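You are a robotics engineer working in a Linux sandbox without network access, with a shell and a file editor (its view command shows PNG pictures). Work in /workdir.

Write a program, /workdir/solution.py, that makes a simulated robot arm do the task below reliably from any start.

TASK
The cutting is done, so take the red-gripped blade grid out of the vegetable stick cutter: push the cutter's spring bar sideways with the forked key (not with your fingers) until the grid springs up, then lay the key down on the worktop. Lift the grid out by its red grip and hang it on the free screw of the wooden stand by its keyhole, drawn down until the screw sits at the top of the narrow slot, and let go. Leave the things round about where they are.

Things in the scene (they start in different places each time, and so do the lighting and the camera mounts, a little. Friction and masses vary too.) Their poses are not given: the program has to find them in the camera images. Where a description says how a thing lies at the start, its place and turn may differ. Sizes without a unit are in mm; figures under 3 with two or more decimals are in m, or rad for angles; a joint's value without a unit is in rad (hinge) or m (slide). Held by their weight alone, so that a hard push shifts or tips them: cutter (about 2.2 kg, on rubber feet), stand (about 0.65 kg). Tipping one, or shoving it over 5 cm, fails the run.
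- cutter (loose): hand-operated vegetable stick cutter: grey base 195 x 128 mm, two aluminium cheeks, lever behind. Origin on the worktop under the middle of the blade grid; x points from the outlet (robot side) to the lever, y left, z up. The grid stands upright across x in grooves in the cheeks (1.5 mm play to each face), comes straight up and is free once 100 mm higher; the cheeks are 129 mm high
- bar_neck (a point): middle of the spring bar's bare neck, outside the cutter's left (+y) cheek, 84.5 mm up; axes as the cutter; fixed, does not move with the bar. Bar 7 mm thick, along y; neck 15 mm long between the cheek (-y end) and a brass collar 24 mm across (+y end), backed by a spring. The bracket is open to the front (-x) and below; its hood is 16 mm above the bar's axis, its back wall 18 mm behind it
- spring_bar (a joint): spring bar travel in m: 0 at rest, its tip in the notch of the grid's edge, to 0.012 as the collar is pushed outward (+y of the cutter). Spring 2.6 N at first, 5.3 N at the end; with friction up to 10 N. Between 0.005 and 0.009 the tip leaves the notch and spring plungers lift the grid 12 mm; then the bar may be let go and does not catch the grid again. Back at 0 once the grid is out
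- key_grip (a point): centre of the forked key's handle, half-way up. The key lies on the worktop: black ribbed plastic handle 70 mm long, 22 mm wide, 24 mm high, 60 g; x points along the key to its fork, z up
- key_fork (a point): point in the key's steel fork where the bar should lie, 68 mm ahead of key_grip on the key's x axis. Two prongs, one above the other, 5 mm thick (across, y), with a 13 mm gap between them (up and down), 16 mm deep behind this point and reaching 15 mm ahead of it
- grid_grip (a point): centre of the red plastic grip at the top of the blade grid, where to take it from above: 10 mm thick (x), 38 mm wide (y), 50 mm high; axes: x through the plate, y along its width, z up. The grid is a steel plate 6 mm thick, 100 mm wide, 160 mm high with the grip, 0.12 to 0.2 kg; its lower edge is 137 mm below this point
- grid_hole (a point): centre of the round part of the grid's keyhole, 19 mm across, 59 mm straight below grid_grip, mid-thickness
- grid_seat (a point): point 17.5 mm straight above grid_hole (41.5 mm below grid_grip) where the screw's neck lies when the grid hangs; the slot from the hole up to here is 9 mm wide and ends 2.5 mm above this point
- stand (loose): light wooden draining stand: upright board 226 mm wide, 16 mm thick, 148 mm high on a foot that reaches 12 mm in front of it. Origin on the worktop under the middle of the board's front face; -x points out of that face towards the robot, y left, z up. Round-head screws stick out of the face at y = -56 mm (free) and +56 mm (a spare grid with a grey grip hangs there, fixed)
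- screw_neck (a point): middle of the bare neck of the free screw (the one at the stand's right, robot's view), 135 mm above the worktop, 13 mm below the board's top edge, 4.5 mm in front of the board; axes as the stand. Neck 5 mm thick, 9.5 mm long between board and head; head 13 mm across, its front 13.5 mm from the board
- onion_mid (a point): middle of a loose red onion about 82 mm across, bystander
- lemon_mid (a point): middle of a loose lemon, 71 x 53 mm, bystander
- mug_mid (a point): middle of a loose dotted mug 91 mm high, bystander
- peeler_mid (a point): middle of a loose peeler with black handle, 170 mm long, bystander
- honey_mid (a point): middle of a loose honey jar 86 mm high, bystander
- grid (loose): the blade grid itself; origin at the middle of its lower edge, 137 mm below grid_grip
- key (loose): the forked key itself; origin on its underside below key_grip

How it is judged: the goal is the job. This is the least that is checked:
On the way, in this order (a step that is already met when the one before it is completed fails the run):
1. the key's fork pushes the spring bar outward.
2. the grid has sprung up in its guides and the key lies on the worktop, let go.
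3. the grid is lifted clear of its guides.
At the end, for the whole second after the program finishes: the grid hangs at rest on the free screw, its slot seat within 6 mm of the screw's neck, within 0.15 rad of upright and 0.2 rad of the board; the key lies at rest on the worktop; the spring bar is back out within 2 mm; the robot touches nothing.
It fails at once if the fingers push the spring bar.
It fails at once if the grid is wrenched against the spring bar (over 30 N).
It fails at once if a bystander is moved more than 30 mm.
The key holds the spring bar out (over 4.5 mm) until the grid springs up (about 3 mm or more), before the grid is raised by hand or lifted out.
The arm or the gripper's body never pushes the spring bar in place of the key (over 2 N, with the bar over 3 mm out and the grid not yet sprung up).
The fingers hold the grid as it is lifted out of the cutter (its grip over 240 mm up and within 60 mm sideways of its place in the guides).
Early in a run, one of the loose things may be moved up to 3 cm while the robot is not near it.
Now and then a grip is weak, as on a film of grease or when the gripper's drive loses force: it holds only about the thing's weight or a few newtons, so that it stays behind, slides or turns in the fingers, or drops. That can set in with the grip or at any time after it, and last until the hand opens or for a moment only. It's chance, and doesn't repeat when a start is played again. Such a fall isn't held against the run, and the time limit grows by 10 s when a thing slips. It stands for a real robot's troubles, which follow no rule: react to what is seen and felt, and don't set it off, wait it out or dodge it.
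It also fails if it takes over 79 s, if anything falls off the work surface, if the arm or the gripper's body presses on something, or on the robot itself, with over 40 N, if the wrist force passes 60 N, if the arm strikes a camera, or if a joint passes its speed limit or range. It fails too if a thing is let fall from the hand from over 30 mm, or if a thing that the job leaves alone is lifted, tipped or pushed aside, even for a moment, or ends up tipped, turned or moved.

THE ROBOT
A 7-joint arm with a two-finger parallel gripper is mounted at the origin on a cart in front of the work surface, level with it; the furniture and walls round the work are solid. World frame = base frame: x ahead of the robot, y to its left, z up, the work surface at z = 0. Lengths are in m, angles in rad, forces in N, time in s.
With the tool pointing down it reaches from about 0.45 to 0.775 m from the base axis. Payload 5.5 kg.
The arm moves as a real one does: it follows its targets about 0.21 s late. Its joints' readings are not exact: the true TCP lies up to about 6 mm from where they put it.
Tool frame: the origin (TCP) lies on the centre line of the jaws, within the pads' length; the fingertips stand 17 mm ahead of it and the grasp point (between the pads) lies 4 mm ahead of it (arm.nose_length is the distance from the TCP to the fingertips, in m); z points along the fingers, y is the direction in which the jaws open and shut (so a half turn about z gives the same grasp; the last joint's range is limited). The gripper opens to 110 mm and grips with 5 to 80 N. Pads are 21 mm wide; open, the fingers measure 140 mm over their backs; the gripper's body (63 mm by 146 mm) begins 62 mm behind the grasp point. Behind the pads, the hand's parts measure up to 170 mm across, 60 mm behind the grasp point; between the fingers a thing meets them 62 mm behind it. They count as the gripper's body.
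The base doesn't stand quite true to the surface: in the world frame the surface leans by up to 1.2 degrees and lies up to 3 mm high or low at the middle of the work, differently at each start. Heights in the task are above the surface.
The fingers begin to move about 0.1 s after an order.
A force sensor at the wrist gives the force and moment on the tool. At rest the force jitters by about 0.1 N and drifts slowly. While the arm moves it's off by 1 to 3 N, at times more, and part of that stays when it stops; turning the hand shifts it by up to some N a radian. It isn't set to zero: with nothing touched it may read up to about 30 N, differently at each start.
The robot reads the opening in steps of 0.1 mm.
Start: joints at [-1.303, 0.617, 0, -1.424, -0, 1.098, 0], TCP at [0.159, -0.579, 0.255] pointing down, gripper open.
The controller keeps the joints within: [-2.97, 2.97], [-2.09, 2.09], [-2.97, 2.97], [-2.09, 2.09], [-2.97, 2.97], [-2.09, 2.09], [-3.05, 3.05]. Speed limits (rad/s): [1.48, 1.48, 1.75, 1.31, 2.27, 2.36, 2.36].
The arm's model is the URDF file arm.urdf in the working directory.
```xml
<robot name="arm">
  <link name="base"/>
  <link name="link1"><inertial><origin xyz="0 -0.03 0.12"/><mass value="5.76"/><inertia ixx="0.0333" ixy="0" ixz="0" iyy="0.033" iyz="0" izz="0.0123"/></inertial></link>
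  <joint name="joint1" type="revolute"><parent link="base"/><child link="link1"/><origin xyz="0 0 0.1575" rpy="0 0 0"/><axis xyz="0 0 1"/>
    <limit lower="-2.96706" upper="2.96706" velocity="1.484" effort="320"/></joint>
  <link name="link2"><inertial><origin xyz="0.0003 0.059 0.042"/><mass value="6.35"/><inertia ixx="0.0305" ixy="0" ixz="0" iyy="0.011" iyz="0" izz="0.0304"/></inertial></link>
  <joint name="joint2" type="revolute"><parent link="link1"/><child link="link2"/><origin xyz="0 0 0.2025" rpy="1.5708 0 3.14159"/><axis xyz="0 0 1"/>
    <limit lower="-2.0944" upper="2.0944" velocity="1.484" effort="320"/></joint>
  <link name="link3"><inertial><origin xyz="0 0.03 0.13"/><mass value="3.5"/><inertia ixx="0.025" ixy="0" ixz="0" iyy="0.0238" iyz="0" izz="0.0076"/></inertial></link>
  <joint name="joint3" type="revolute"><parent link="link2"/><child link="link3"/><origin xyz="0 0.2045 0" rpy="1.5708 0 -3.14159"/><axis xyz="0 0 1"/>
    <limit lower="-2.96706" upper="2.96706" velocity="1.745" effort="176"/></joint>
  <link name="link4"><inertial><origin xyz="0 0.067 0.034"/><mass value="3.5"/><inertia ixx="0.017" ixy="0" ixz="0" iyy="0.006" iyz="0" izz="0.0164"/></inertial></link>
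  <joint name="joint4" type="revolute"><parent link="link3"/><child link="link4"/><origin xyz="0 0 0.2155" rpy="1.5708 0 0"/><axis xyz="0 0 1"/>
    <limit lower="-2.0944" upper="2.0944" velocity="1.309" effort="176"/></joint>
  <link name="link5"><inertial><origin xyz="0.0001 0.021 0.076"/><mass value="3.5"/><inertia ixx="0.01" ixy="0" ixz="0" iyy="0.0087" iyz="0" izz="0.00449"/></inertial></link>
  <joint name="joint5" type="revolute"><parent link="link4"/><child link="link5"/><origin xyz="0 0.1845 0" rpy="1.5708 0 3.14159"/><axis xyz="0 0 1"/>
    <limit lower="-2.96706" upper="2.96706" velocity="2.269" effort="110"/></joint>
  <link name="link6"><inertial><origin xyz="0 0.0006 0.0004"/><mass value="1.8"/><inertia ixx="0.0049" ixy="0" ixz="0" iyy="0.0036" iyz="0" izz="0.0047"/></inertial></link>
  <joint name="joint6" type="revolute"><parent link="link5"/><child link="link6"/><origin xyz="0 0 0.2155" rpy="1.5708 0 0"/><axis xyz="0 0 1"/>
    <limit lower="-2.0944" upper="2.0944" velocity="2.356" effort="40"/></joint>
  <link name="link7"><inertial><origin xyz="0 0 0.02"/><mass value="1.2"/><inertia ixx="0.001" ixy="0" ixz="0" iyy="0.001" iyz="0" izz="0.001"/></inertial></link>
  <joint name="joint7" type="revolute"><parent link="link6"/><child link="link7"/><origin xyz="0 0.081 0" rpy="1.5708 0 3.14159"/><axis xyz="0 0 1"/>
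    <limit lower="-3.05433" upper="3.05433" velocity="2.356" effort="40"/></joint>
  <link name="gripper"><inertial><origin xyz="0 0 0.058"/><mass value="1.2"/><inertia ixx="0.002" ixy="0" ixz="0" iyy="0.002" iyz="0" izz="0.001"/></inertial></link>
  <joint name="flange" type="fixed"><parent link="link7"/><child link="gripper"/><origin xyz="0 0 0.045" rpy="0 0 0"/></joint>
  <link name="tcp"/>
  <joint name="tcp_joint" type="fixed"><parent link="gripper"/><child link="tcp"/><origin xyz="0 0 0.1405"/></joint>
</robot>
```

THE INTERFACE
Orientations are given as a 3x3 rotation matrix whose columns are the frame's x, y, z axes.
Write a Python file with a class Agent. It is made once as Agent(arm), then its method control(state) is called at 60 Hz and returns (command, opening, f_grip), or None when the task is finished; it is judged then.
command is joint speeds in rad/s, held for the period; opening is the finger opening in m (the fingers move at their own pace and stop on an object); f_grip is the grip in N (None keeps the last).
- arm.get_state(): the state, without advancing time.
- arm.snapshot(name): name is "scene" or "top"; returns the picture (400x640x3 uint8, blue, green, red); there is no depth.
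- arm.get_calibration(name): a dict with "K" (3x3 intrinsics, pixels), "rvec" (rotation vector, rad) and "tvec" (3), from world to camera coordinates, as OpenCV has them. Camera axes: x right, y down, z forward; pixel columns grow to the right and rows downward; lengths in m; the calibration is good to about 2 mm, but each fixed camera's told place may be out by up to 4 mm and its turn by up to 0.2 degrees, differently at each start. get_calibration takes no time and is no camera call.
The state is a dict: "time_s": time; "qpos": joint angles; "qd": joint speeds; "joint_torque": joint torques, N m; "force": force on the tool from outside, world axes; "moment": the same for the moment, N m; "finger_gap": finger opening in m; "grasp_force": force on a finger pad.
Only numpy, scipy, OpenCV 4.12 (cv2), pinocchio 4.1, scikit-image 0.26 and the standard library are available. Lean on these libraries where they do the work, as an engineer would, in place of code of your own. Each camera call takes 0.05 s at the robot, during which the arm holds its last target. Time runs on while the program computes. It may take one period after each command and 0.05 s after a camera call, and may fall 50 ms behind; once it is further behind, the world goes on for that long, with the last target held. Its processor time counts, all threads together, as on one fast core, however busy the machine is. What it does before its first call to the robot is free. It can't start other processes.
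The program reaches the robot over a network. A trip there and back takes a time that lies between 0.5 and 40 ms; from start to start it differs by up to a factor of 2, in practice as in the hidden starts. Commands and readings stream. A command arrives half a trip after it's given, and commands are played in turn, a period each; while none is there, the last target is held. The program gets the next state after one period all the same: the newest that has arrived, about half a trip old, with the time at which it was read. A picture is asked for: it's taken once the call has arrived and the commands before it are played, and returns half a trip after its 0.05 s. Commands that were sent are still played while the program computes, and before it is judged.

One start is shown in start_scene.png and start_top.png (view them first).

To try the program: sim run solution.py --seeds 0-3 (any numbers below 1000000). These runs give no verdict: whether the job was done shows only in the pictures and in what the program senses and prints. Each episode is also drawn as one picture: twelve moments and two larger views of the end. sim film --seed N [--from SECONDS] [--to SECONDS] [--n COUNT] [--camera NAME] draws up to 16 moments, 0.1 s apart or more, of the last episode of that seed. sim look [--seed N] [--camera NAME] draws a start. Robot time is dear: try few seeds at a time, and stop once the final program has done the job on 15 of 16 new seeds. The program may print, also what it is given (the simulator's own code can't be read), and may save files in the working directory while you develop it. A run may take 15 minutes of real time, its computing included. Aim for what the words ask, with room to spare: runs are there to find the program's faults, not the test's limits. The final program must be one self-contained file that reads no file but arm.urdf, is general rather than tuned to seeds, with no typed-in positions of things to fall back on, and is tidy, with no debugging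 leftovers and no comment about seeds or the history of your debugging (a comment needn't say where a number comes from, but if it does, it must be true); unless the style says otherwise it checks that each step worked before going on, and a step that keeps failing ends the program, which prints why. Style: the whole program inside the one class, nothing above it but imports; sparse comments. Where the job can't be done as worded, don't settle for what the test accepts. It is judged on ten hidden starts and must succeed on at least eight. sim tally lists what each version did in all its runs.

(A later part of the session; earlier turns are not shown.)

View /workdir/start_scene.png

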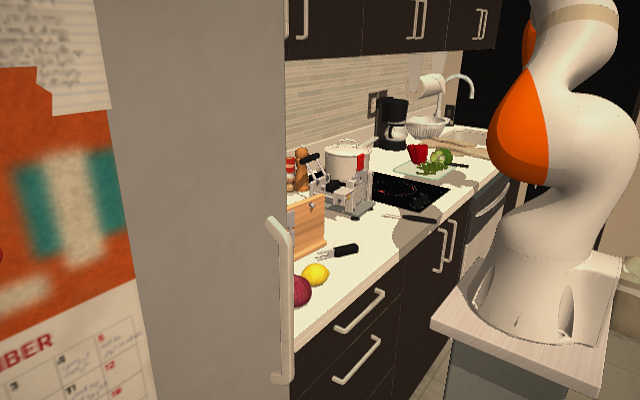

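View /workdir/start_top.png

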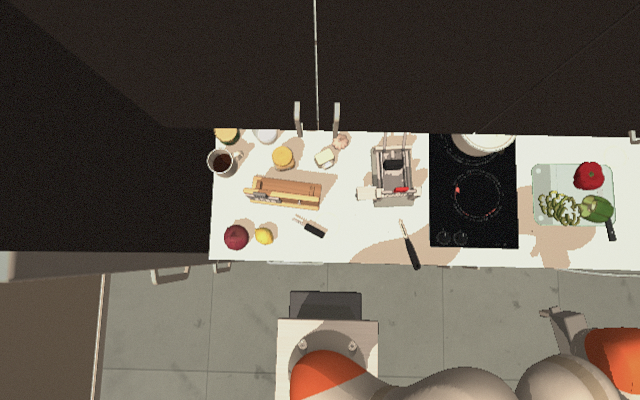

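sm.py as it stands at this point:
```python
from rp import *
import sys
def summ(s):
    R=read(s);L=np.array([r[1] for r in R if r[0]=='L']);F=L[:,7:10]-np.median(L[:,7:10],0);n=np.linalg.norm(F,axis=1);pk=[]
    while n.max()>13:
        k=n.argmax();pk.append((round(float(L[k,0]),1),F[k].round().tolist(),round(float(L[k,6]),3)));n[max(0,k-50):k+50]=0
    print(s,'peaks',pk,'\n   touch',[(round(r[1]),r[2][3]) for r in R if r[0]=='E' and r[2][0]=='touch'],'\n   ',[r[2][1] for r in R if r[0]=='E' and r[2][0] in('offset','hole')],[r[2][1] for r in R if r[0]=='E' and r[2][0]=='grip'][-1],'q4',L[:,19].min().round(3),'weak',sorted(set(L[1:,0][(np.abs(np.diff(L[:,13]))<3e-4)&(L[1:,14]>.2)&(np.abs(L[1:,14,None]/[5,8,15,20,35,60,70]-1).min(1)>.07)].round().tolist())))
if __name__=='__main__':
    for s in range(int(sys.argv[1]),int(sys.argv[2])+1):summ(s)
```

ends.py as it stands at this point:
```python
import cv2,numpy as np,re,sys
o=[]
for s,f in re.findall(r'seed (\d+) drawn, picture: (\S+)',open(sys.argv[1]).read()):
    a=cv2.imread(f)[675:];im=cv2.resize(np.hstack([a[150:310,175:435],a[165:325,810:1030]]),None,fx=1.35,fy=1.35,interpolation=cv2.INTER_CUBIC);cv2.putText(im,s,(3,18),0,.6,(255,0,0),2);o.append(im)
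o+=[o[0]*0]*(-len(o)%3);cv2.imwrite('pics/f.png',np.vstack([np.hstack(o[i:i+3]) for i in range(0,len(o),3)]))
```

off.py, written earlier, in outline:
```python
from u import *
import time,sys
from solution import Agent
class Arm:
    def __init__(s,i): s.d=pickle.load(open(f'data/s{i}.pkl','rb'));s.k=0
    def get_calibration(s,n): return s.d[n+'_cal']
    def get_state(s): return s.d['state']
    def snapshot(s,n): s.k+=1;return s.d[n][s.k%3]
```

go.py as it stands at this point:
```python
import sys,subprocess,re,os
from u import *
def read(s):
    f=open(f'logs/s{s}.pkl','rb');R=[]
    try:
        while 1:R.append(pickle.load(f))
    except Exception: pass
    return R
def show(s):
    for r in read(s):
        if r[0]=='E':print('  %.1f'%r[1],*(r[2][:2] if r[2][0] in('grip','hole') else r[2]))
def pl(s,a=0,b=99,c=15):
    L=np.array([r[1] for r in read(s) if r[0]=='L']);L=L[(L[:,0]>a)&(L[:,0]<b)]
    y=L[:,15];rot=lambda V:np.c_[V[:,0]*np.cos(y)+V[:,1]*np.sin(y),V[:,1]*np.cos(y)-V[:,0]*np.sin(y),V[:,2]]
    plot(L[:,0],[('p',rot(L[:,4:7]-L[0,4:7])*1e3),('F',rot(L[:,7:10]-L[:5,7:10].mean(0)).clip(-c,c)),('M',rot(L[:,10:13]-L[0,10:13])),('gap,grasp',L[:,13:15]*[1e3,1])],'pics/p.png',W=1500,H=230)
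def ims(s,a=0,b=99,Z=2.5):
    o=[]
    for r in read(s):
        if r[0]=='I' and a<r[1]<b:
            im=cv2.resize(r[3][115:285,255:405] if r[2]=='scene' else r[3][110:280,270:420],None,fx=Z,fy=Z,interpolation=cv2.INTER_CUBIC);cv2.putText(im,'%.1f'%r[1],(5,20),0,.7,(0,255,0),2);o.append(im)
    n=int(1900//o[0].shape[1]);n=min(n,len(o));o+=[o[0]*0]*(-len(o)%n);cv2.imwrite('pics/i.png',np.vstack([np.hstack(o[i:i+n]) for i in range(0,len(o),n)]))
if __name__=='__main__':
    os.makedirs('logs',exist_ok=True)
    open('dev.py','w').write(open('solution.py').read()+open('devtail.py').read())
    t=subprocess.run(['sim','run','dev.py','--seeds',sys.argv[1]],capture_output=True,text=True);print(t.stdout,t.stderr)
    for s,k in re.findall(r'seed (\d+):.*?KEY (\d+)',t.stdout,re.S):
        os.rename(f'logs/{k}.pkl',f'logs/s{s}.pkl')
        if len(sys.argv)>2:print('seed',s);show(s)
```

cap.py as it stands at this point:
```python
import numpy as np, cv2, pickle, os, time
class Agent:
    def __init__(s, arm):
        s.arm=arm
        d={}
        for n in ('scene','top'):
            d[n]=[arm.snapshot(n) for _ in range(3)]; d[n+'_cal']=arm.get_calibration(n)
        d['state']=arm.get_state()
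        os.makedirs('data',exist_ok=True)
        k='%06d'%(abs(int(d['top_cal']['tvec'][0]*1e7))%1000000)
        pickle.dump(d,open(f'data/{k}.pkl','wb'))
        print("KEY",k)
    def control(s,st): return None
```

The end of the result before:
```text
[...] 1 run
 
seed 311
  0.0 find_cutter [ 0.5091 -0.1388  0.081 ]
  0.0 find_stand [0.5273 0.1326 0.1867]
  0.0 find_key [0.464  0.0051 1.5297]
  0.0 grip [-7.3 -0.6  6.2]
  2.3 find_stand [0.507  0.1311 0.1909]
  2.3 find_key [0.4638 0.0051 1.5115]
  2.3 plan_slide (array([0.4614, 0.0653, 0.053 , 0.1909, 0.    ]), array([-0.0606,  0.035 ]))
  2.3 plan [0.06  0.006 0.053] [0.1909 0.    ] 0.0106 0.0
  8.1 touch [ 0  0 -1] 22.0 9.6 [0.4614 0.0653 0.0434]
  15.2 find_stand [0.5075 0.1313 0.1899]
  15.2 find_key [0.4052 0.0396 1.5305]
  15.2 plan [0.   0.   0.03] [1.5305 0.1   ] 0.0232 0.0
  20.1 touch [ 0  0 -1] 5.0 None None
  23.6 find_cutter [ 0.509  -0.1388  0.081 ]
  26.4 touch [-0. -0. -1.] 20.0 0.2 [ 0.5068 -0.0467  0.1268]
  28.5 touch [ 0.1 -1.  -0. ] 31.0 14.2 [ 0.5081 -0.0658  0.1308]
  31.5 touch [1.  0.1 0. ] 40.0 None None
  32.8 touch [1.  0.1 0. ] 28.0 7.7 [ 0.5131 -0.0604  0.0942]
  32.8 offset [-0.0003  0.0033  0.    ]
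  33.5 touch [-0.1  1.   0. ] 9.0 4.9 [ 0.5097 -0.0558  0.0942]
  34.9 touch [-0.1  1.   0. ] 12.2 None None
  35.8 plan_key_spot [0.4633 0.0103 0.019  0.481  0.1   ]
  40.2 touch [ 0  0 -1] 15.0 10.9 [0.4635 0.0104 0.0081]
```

```bash
cd /workdir; python3 -c "
from sm import *
summ(311);L=np.array([r[1] for r in read(311) if r[0]=='L']);m=(L[:,0]>20.4)&(L[:,0]<26);print(L[m][::12,14].round())"; python3 -m pyflakes solution.py 2>&1 | head -3; awk 'length>120' solution.py; grep -n '#' solution.py; sim run solution.py --seeds 400-415 > final.txt; grep -v 'printed\|drawn' final.txt; python3 ends.py final.txt
```

View /workdir/pics/f.png

```text
311 peaks [(40.2, [-4.0, 3.0, 39.0], 0.008), (37.6, [-4.0, 4.0, 33.0], 0.02), (39.1, [-1.0, 2.0, 19.0], 0.013), (25.7, [-4.0, 0.0, 15.0], 0.125), (8.0, [-2.0, 1.0, 14.0], 0.043)] 
   touch [(8, 9.6), (20, None), (26, 0.2), (29, 14.2), (31, None), (33, 7.7), (34, 4.9), (35, None), (40, 10.9), (52, 9.5), (55, 17.0), (58, 15.9)] 
    [array([-0.0003,  0.0033,  0.    ]), array([-0.0005,  0.0036,  0.    ]), array([-1.2, -0.2,  1.6])] [ 3.   0.6 -0.1] q4 -2.079 weak [8.0, 9.0, 10.0, 11.0, 12.0, 13.0, 23.0, 36.0, 40.0, 41.0]
[ 0. 70. 70. 70. 70. 70. 70. 70. 70. 70. 70. 70.  5. 70. 70. 70. 70. 70. 70. 70. 70. 70. 70. 70. 70. 70. 70. 70.]
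39:    # The red grip as the cameras see it: its height when locked, its size, the drop to the keyhole.
45:    # Blocks standing on the worktop: x from, x to, y from, y to, height.
88:    # The job
127:        # The key lies where the jaws' middle was, which ties the top camera to the arm better than the cheek does.
227:            # At the cutter, the hand must clear the red grip and the wrist must be within reach.
235:            # Swept behind its centre of mass, the key swings round.
241:        # A higher hold lets the hand's body pass over a stand that is close to the bracket.
273:        if (self.force(3) - free)[2] > 2:  # The key had drooped, and the hood has levelled it.
285:        # The camera's offset also shifted the grasp along the key.
314:            # A light grip gives way, should the key meet the worktop early.
336:        # Held by its edges, the grid lets the wrist lean back, away from the wall cupboards.
340:        # A grid that slipped late has come to rest higher up, on the bar's tip.
342:        # The bar presses the grid to the right, so its play lies to the left.
358:            # The hold is checked before the bar can snap back under the grid.
497:            return  # A second look has shown the last alarm to be false.
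503:    # Motion
584:    # Kinematics and geometry
674:    # Vision
792:        # The board's lit top ends at its shaded face.
882:        # The plate's thickness narrows the opening as seen from the side.
901:            # Clipping just above black takes the shadows out.
seed 400: ran (47.74 s, 0.07 s of it while the program computed)
  peaks (forces smoothed over 0.04 s; joint_speed as a share of its limit): {'wrist_N': 12.55, 'joint_speed': 0.77}
    46.4 s: the grid hangs on the screw
seed 401: ran (49.75 s, 0.05 s of it while the program computed)
  peaks (forces smoothed over 0.04 s; joint_speed as a share of its limit): {'wrist_N': 9.86, 'joint_speed': 0.88}
    48.4 s: the grid hangs on the screw
seed 402: ran (63.39 s, 0.35 s of it while the program computed)
  peaks (forces smoothed over 0.04 s; joint_speed as a share of its limit): {'wrist_N': 15.58, 'joint_speed': 0.72}
    4.6 s: take_key: the stand or the key has been moved
    62.0 s: the grid hangs on the screw
seed 403: ran (51.79 s, 0.11 s of it while the program computed)
  peaks (forces smoothed over 0.04 s; joint_speed as a share of its limit): {'wrist_N': 20.17, 'joint_speed': 0.68}
    4.0 s: take_key: the stand or the key has been moved
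    50.4 s: the grid hangs on the screw
seed 404: ran (62.76 s, 0.19 s of it while the program computed)
  peaks (forces smoothed over 0.04 s; joint_speed as a share of its limit): {'wrist_N': 16.06, 'joint_speed': 0.71}
    61.4 s: the grid hangs on the screw
seed 405: ran (48.18 s)
  peaks (forces smoothed over 0.04 s; joint_speed as a share of its limit): {'wrist_N': 14.65, 'joint_speed': 0.73}
    46.8 s: the grid hangs on the screw
seed 406: ran (47.74 s, 0.05 s of it while the program computed)
  peaks (forces smoothed over 0.04 s; joint_speed as a share of its limit): {'wrist_N': 8.57, 'joint_speed': 0.65}
    46.4 s: the grid hangs on the screw
seed 407: ran (49.75 s, 0.13 s of it while the program computed)
  peaks (forces smoothed over 0.04 s; joint_speed as a share of its limit): {'wrist_N': 14.6, 'joint_speed': 0.69}
    4.2 s: take_key: the stand or the key has been moved
    48.4 s: the grid hangs on the screw
seed 408: ran (51.2 s, 0.12 s of it while the program computed)
  peaks (forces smoothed over 0.04 s; joint_speed as a share of its limit): {'wrist_N': 7.37, 'joint_speed': 0.79}
    4.0 s: take_key: the stand or the key has been moved
    49.9 s: the grid hangs on the screw
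seed 409: ran (47.95 s, 0.07 s of it while the program computed)
  peaks (forces smoothed over 0.04 s; joint_speed as a share of its limit): {'wrist_N': 12.95, 'joint_speed': 0.65}
    46.6 s: the grid hangs on the screw
seed 410: ran (47.69 s)
  peaks (forces smoothed over 0.04 s; joint_speed as a share of its limit): {'wrist_N': 8.63, 'joint_speed': 0.72}
    46.3 s: the grid hangs on the screw
seed 411: stopped at 3.50 s: the arm or the gripper's body pressed on something with over 40 N (arm wrist2 on wall_cabinet_1_c2) (3.5 s, 0.05 s of it while the program computed)
  peaks (forces smoothed over 0.04 s; joint_speed as a share of its limit): {'wrist_N': 24.37, 'joint_speed': 0.67}
seed 412: ran (65.43 s)
  peaks (forces smoothed over 0.04 s; joint_speed as a share of its limit): {'wrist_N': 14.2, 'joint_speed': 0.71}
    4.3 s: take_key: the stand or the key has been moved
    14.8 s: using the key: the grip is weak
    20.6 s: unlock: the grid has not sprung up
    64.1 s: the grid hangs on the screw
seed 413: ran (59.54 s, 0.23 s of it while the program computed)
  peaks (forces smoothed over 0.04 s; joint_speed as a share of its limit): {'wrist_N': 14.85, 'joint_speed': 0.72}
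    58.2 s: the grid hangs on the screw
seed 414: ran (47.68 s)
  peaks (forces smoothed over 0.04 s; joint_speed as a share of its limit): {'wrist_N': 14.77, 'joint_speed': 0.65}
    46.3 s: the grid hangs on the screw
seed 415: ran (1.35 s)
  peaks (forces smoothed over 0.04 s; joint_speed as a share of its limit): {'wrist_N': 0.03, 'joint_speed': 0.0}
    0.0 s: giving up: the red grip is not seen from above
16 run
```

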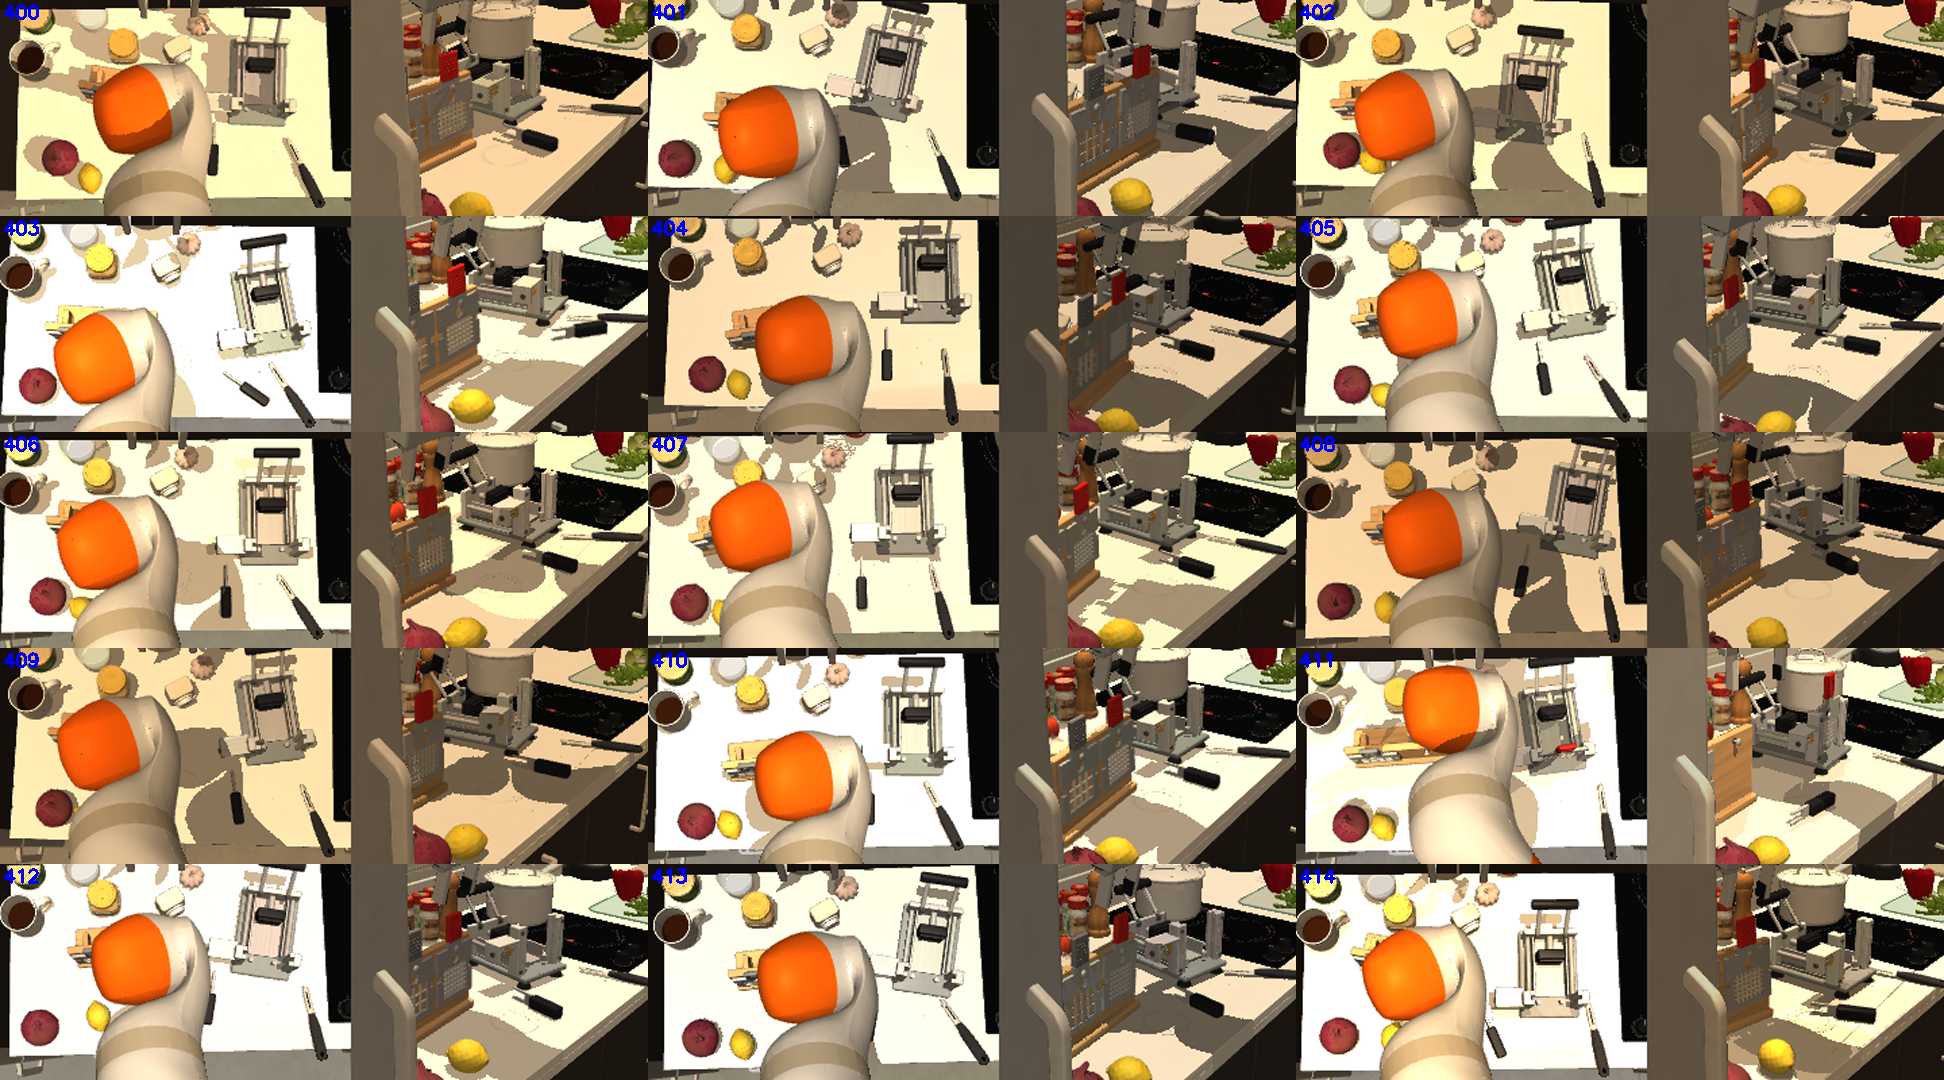

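```bash
cd /workdir; python3 go.py 411 v | tail -9; sed -i 's/range(3)/range(1)/' cap.py; sed -i 's/s.k%3/s.k%len(s.d[n])/' off.py; sim run cap.py --seeds 411,415,500-547 > o.txt; cat > per.py <<'E'
import re,os,glob
for s,k in re.findall(r'seed (\d+):.*?KEY (\d+)',open('o.txt').read(),re.S):
    if os.path.exists(f'data/{k}.pkl'): os.rename(f'data/{k}.pkl',f'data/s{s}.pkl')
from off import *
for i in sorted(int(f[6:-4]) for f in glob.glob('data/s*')):
    a=Agent(Arm(i));top=a.picture('top');sc=a.picture('scene')
    try:
        a.cutter=a.find_cutter(top,.168);a.stand=a.find_stand(top);a.key=a.find_key(top)
        g0=a.at(a.cutter,0,0,.168);g=a.find_grip(sc,g0,a.cutter[2]);a.scene_shift=a.project('scene',g)-a.project('scene',g0)
        g2=a.find_grip(sc,g0+[0,0,.02],a.cutter[2])
        print(i,a.cutter.round(3),a.stand.round(3),a.key.round(3),((g-g0)*1e3).round()[::2],round((g2-g0)[2]*1e3),end=' ');print((a.find_screw(sc,a.stand)-a.scene_shift).round(1))
    except a.Failed as e: print(i,'FAIL',e)
E
python3 per.py | tail -50; python3 -c "
from off import *
o=[]
for i in 411,415:
    a=Agent(Arm(i));t=a.picture('top')[120:270,210:440];o.append(cv2.resize(np.hstack([t,np.dstack([a.redness(t)*255]*3)]),None,fx=4,fy=4,interpolation=cv2.INTER_NEAREST))
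cv2.imwrite('pics/i.png',np.vstack(o).astype('u1'))"
```

View /workdir/pics/i.png

```text
 
seed 411
  0.0 find_cutter [ 0.5254 -0.1744  0.103 ]
  0.0 find_stand [0.531  0.1661 0.0563]
  0.0 find_key [ 0.6287  0.3375 -0.3532]
  0.0 grip [-6.1 -0.6  0.7]
  2.5 find_stand [0.5312 0.1663 0.0531]
  2.5 find_key [ 0.6287  0.3376 -0.3444]
  2.5 plan [0.01  0.023 0.029] [-0.3444  0.    ] 0.0167 0.0
411 [ 0.525 -0.174  0.103] [0.531 0.166 0.052] [ 0.629  0.338 -0.364] [-6.  1.] 0 [0.1 1. ]
415 FAIL the red grip is not seen from above
500 [ 0.536 -0.192 -0.044] [0.538 0.12  0.153] [ 0.633  0.328 -0.565] [-5.  6.] 0 [-0.2  1.7]
501 [ 0.526 -0.223  0.031] [0.5   0.169 0.141] [ 0.459 -0.062  1.233] [6. 3.] 0 [-1.   1.9]
502 [ 0.52  -0.196 -0.022] [ 0.529  0.15  -0.036] [ 0.429 -0.093  1.332] [ 5. -0.] 0 [-0.4 -0.2]
503 [ 0.519 -0.181  0.   ] [0.544 0.15  0.054] [ 0.482 -0.029  1.434] [-0.  3.] 0 [-0.6  0.8]
504 [ 0.552 -0.192  0.091] [0.536 0.175 0.059] [ 0.468 -0.008  1.247] [-8.  2.] 0 [0.1 0.4]
505 [ 0.561 -0.183  0.219] [0.508 0.204 0.186] [ 0.447 -0.047  1.529] [-3. 10.] 0 [0.1 1.8]
506 [ 0.533 -0.186 -0.081] [0.524 0.085 0.009] [ 0.462 -0.043  1.436] [3. 7.] 0 [-0.3  1.4]
507 [ 0.509 -0.123 -0.097] [ 0.504  0.15  -0.173] [0.424 0.078 1.747] [2. 0.] 0 [-0.7  0.9]
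508 [ 0.536 -0.204 -0.156] [0.49  0.145 0.121] [ 0.437 -0.097  1.277] [ 5. -1.] 0 [-1.   0.7]
509 [ 0.539 -0.191  0.059] [ 0.501  0.161 -0.044] [0.436 0.063 1.327] [ 4. -5.] 0 [-0.4 -1.4]
510 [ 0.507 -0.215 -0.034] [0.469 0.139 0.181] [0.413 0.072 1.671] [ 0. -1.] 0 [-0.5  0.8]
511 [ 0.511 -0.236  0.169] [0.517 0.12  0.032] [ 0.627  0.333 -0.543] [-0. -3.] 0 [-0.2 -0.9]
512 [ 0.458 -0.161 -0.125] [ 0.524  0.17  -0.094] [0.431 0.02  1.374] [6. 1.] 0 [-0.6  2.1]
513 [ 0.529 -0.201 -0.047] [ 0.538  0.168 -0.185] [0.422 0.006 0.895] [-7.  0.] 0 [-0.1  0.5]
514 [ 0.488 -0.141 -0.047] [0.532 0.168 0.099] [0.442 0.025 0.912] [-0.  1.] 0 [-0.5  2.1]
515 [ 0.576 -0.228  0.197] [ 0.527  0.166 -0.058] [ 0.444 -0.017  1.2  ] [-0. -5.] 0 [-0.6 -0.4]
516 [ 0.531 -0.224 -0.016] [ 0.531  0.164 -0.03 ] [ 0.456 -0.05   0.82 ] [-3.  3.] 0 [ 0.7 -0.8]
517 [ 0.482 -0.147 -0.153] [0.528 0.162 0.058] [ 0.427 -0.039  1.039] [-0.  7.] 0 [-0.3  1.9]
518 [ 0.558 -0.209  0.112] [ 0.541  0.174 -0.113] [0.476 0.01  1.472] [-4.  4.] 0 [-0.6 -0.1]
519 [ 0.536 -0.182 -0.025] [ 0.493  0.102 -0.128] [0.415 0.064 1.248] [7. 1.] 0 [-0.8  0.2]
520 [ 0.525 -0.153 -0.094] [ 0.533  0.172 -0.024] [ 0.451 -0.024  1.101] [-2.  7.] 0 [-0.3  1. ]
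521 [ 0.498 -0.148 -0.197] [ 0.53   0.129 -0.078] [0.448 0.041 1.812] [-3.  3.] 0 [-0.5 -0.2]
522 [ 0.535 -0.155 -0.122] [0.511 0.113 0.137] [0.459 0.014 1.694] [2. 5.] 0 [-0.1 -0. ]
523 [ 0.522 -0.217  0.05 ] [ 0.533  0.185 -0.171] [ 0.457 -0.037  0.959] [-1.  0.] 0 [-0.  -0.7]
524 [ 0.519 -0.188 -0.112] [ 0.495  0.153 -0.169] [ 0.419 -0.085  1.231] [-3. -0.] 0 [ 0.2 -0.9]
525 [ 0.537 -0.215 -0.191] [0.501 0.132 0.084] [ 0.436 -0.082  1.152] [-2. -1.] 0 [-0.6  0.1]
526 [ 0.536 -0.195  0.172] [0.536 0.159 0.174] [0.474 0.086 1.937] [ 1. -0.] 0 [-0.7  1.7]
527 FAIL the red grip is not where it is expected
528 [ 0.527 -0.173 -0.15 ] [0.532 0.159 0.013] [0.446 0.032 1.145] [-2.  1.] 0 [-0.2  1.2]
529 [ 0.518 -0.192 -0.134] [0.515 0.163 0.142] [ 0.427 -0.05   1.215] [-9.  7.] 0 [0.5 0.5]
530 [ 0.518 -0.185 -0.053] [0.531 0.165 0.102] [ 0.424 -0.076  1.258] [6. 8.] 0 [-0.9  1. ]
531 [ 0.531 -0.178  0.128] [ 0.515  0.154 -0.082] [0.413 0.096 0.997] [3. 2.] 0 [-0.   1.1]
532 [ 0.534 -0.171  0.175] [ 0.526  0.163 -0.004] [ 0.451 -0.058  1.039] [-0. -0.] 0 [-0.1  0.7]
533 [ 0.543 -0.219 -0.078] [0.541 0.167 0.102] [0.449 0.08  0.889] [1. 5.] 0 [-0.2 -0.2]
534 [ 0.561 -0.209  0.203] [0.512 0.159 0.081] [0.427 0.045 0.958] [3. 6.] 0 [-1.2  1.6]
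535 [ 0.522 -0.159  0.059] [ 0.508  0.167 -0.111] [ 0.47  -0.04   0.701] [2. 0.] 0 [-0.9  1. ]
536 [ 0.533 -0.155  0.15 ] [ 0.486  0.206 -0.198] [ 0.436 -0.027  1.076] [-1.  0.] 0 [ 0.  -0.1]
537 [ 0.546 -0.213  0.009] [ 0.504  0.125 -0.115] [0.439 0.036 1.578] [4. 3.] 0 [-1.1  2.3]
538 [ 0.518 -0.152 -0.219] [ 0.499  0.202 -0.111] [ 0.454 -0.05   1.351] [-2.  1.] 0 [-0.9  1.6]
539 [ 0.511 -0.13  -0.094] [ 0.539  0.16  -0.141] [0.437 0.004 1.454] [-13.   6.] 0 [-0.5  0.5]
540 [ 0.538 -0.223  0.05 ] [0.518 0.139 0.134] [ 0.425 -0.015  0.977] [-1.  0.] 0 [ 0.1 -0. ]
541 [ 0.562 -0.157  0.016] [0.513 0.187 0.047] [0.439 0.049 1.238] [-1. -1.] 0 [0.2 0. ]
542 [ 0.494 -0.133 -0.209] [0.501 0.205 0.086] [ 0.442 -0.026  1.216] [ 4. -6.] 0 [-0.4 -0.4]
543 [ 0.543 -0.206  0.084] [ 0.477  0.172 -0.138] [ 0.438 -0.084  0.938] [-9.  3.] 0 [0.1 0.2]
544 [ 0.533 -0.2   -0.156] [ 0.523  0.146 -0.051] [ 0.467 -0.069  1.583] [5. 2.] 0 [-0.4  0.2]
545 [ 0.531 -0.175  0.203] [0.523 0.143 0.074] [ 0.44  -0.094  0.918] [-2.  6.] 0 [-0.6  2. ]
546 [ 0.499 -0.162 -0.003] [ 0.537  0.112 -0.089] [ 0.424 -0.014  1.559] [1. 5.] 0 [-0.5  1.9]
547 [ 0.475 -0.118 -0.009] [ 0.501  0.173 -0.092] [ 0.627  0.334 -0.615] [-9.  3.] 0 [-0.3  0. ]
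```

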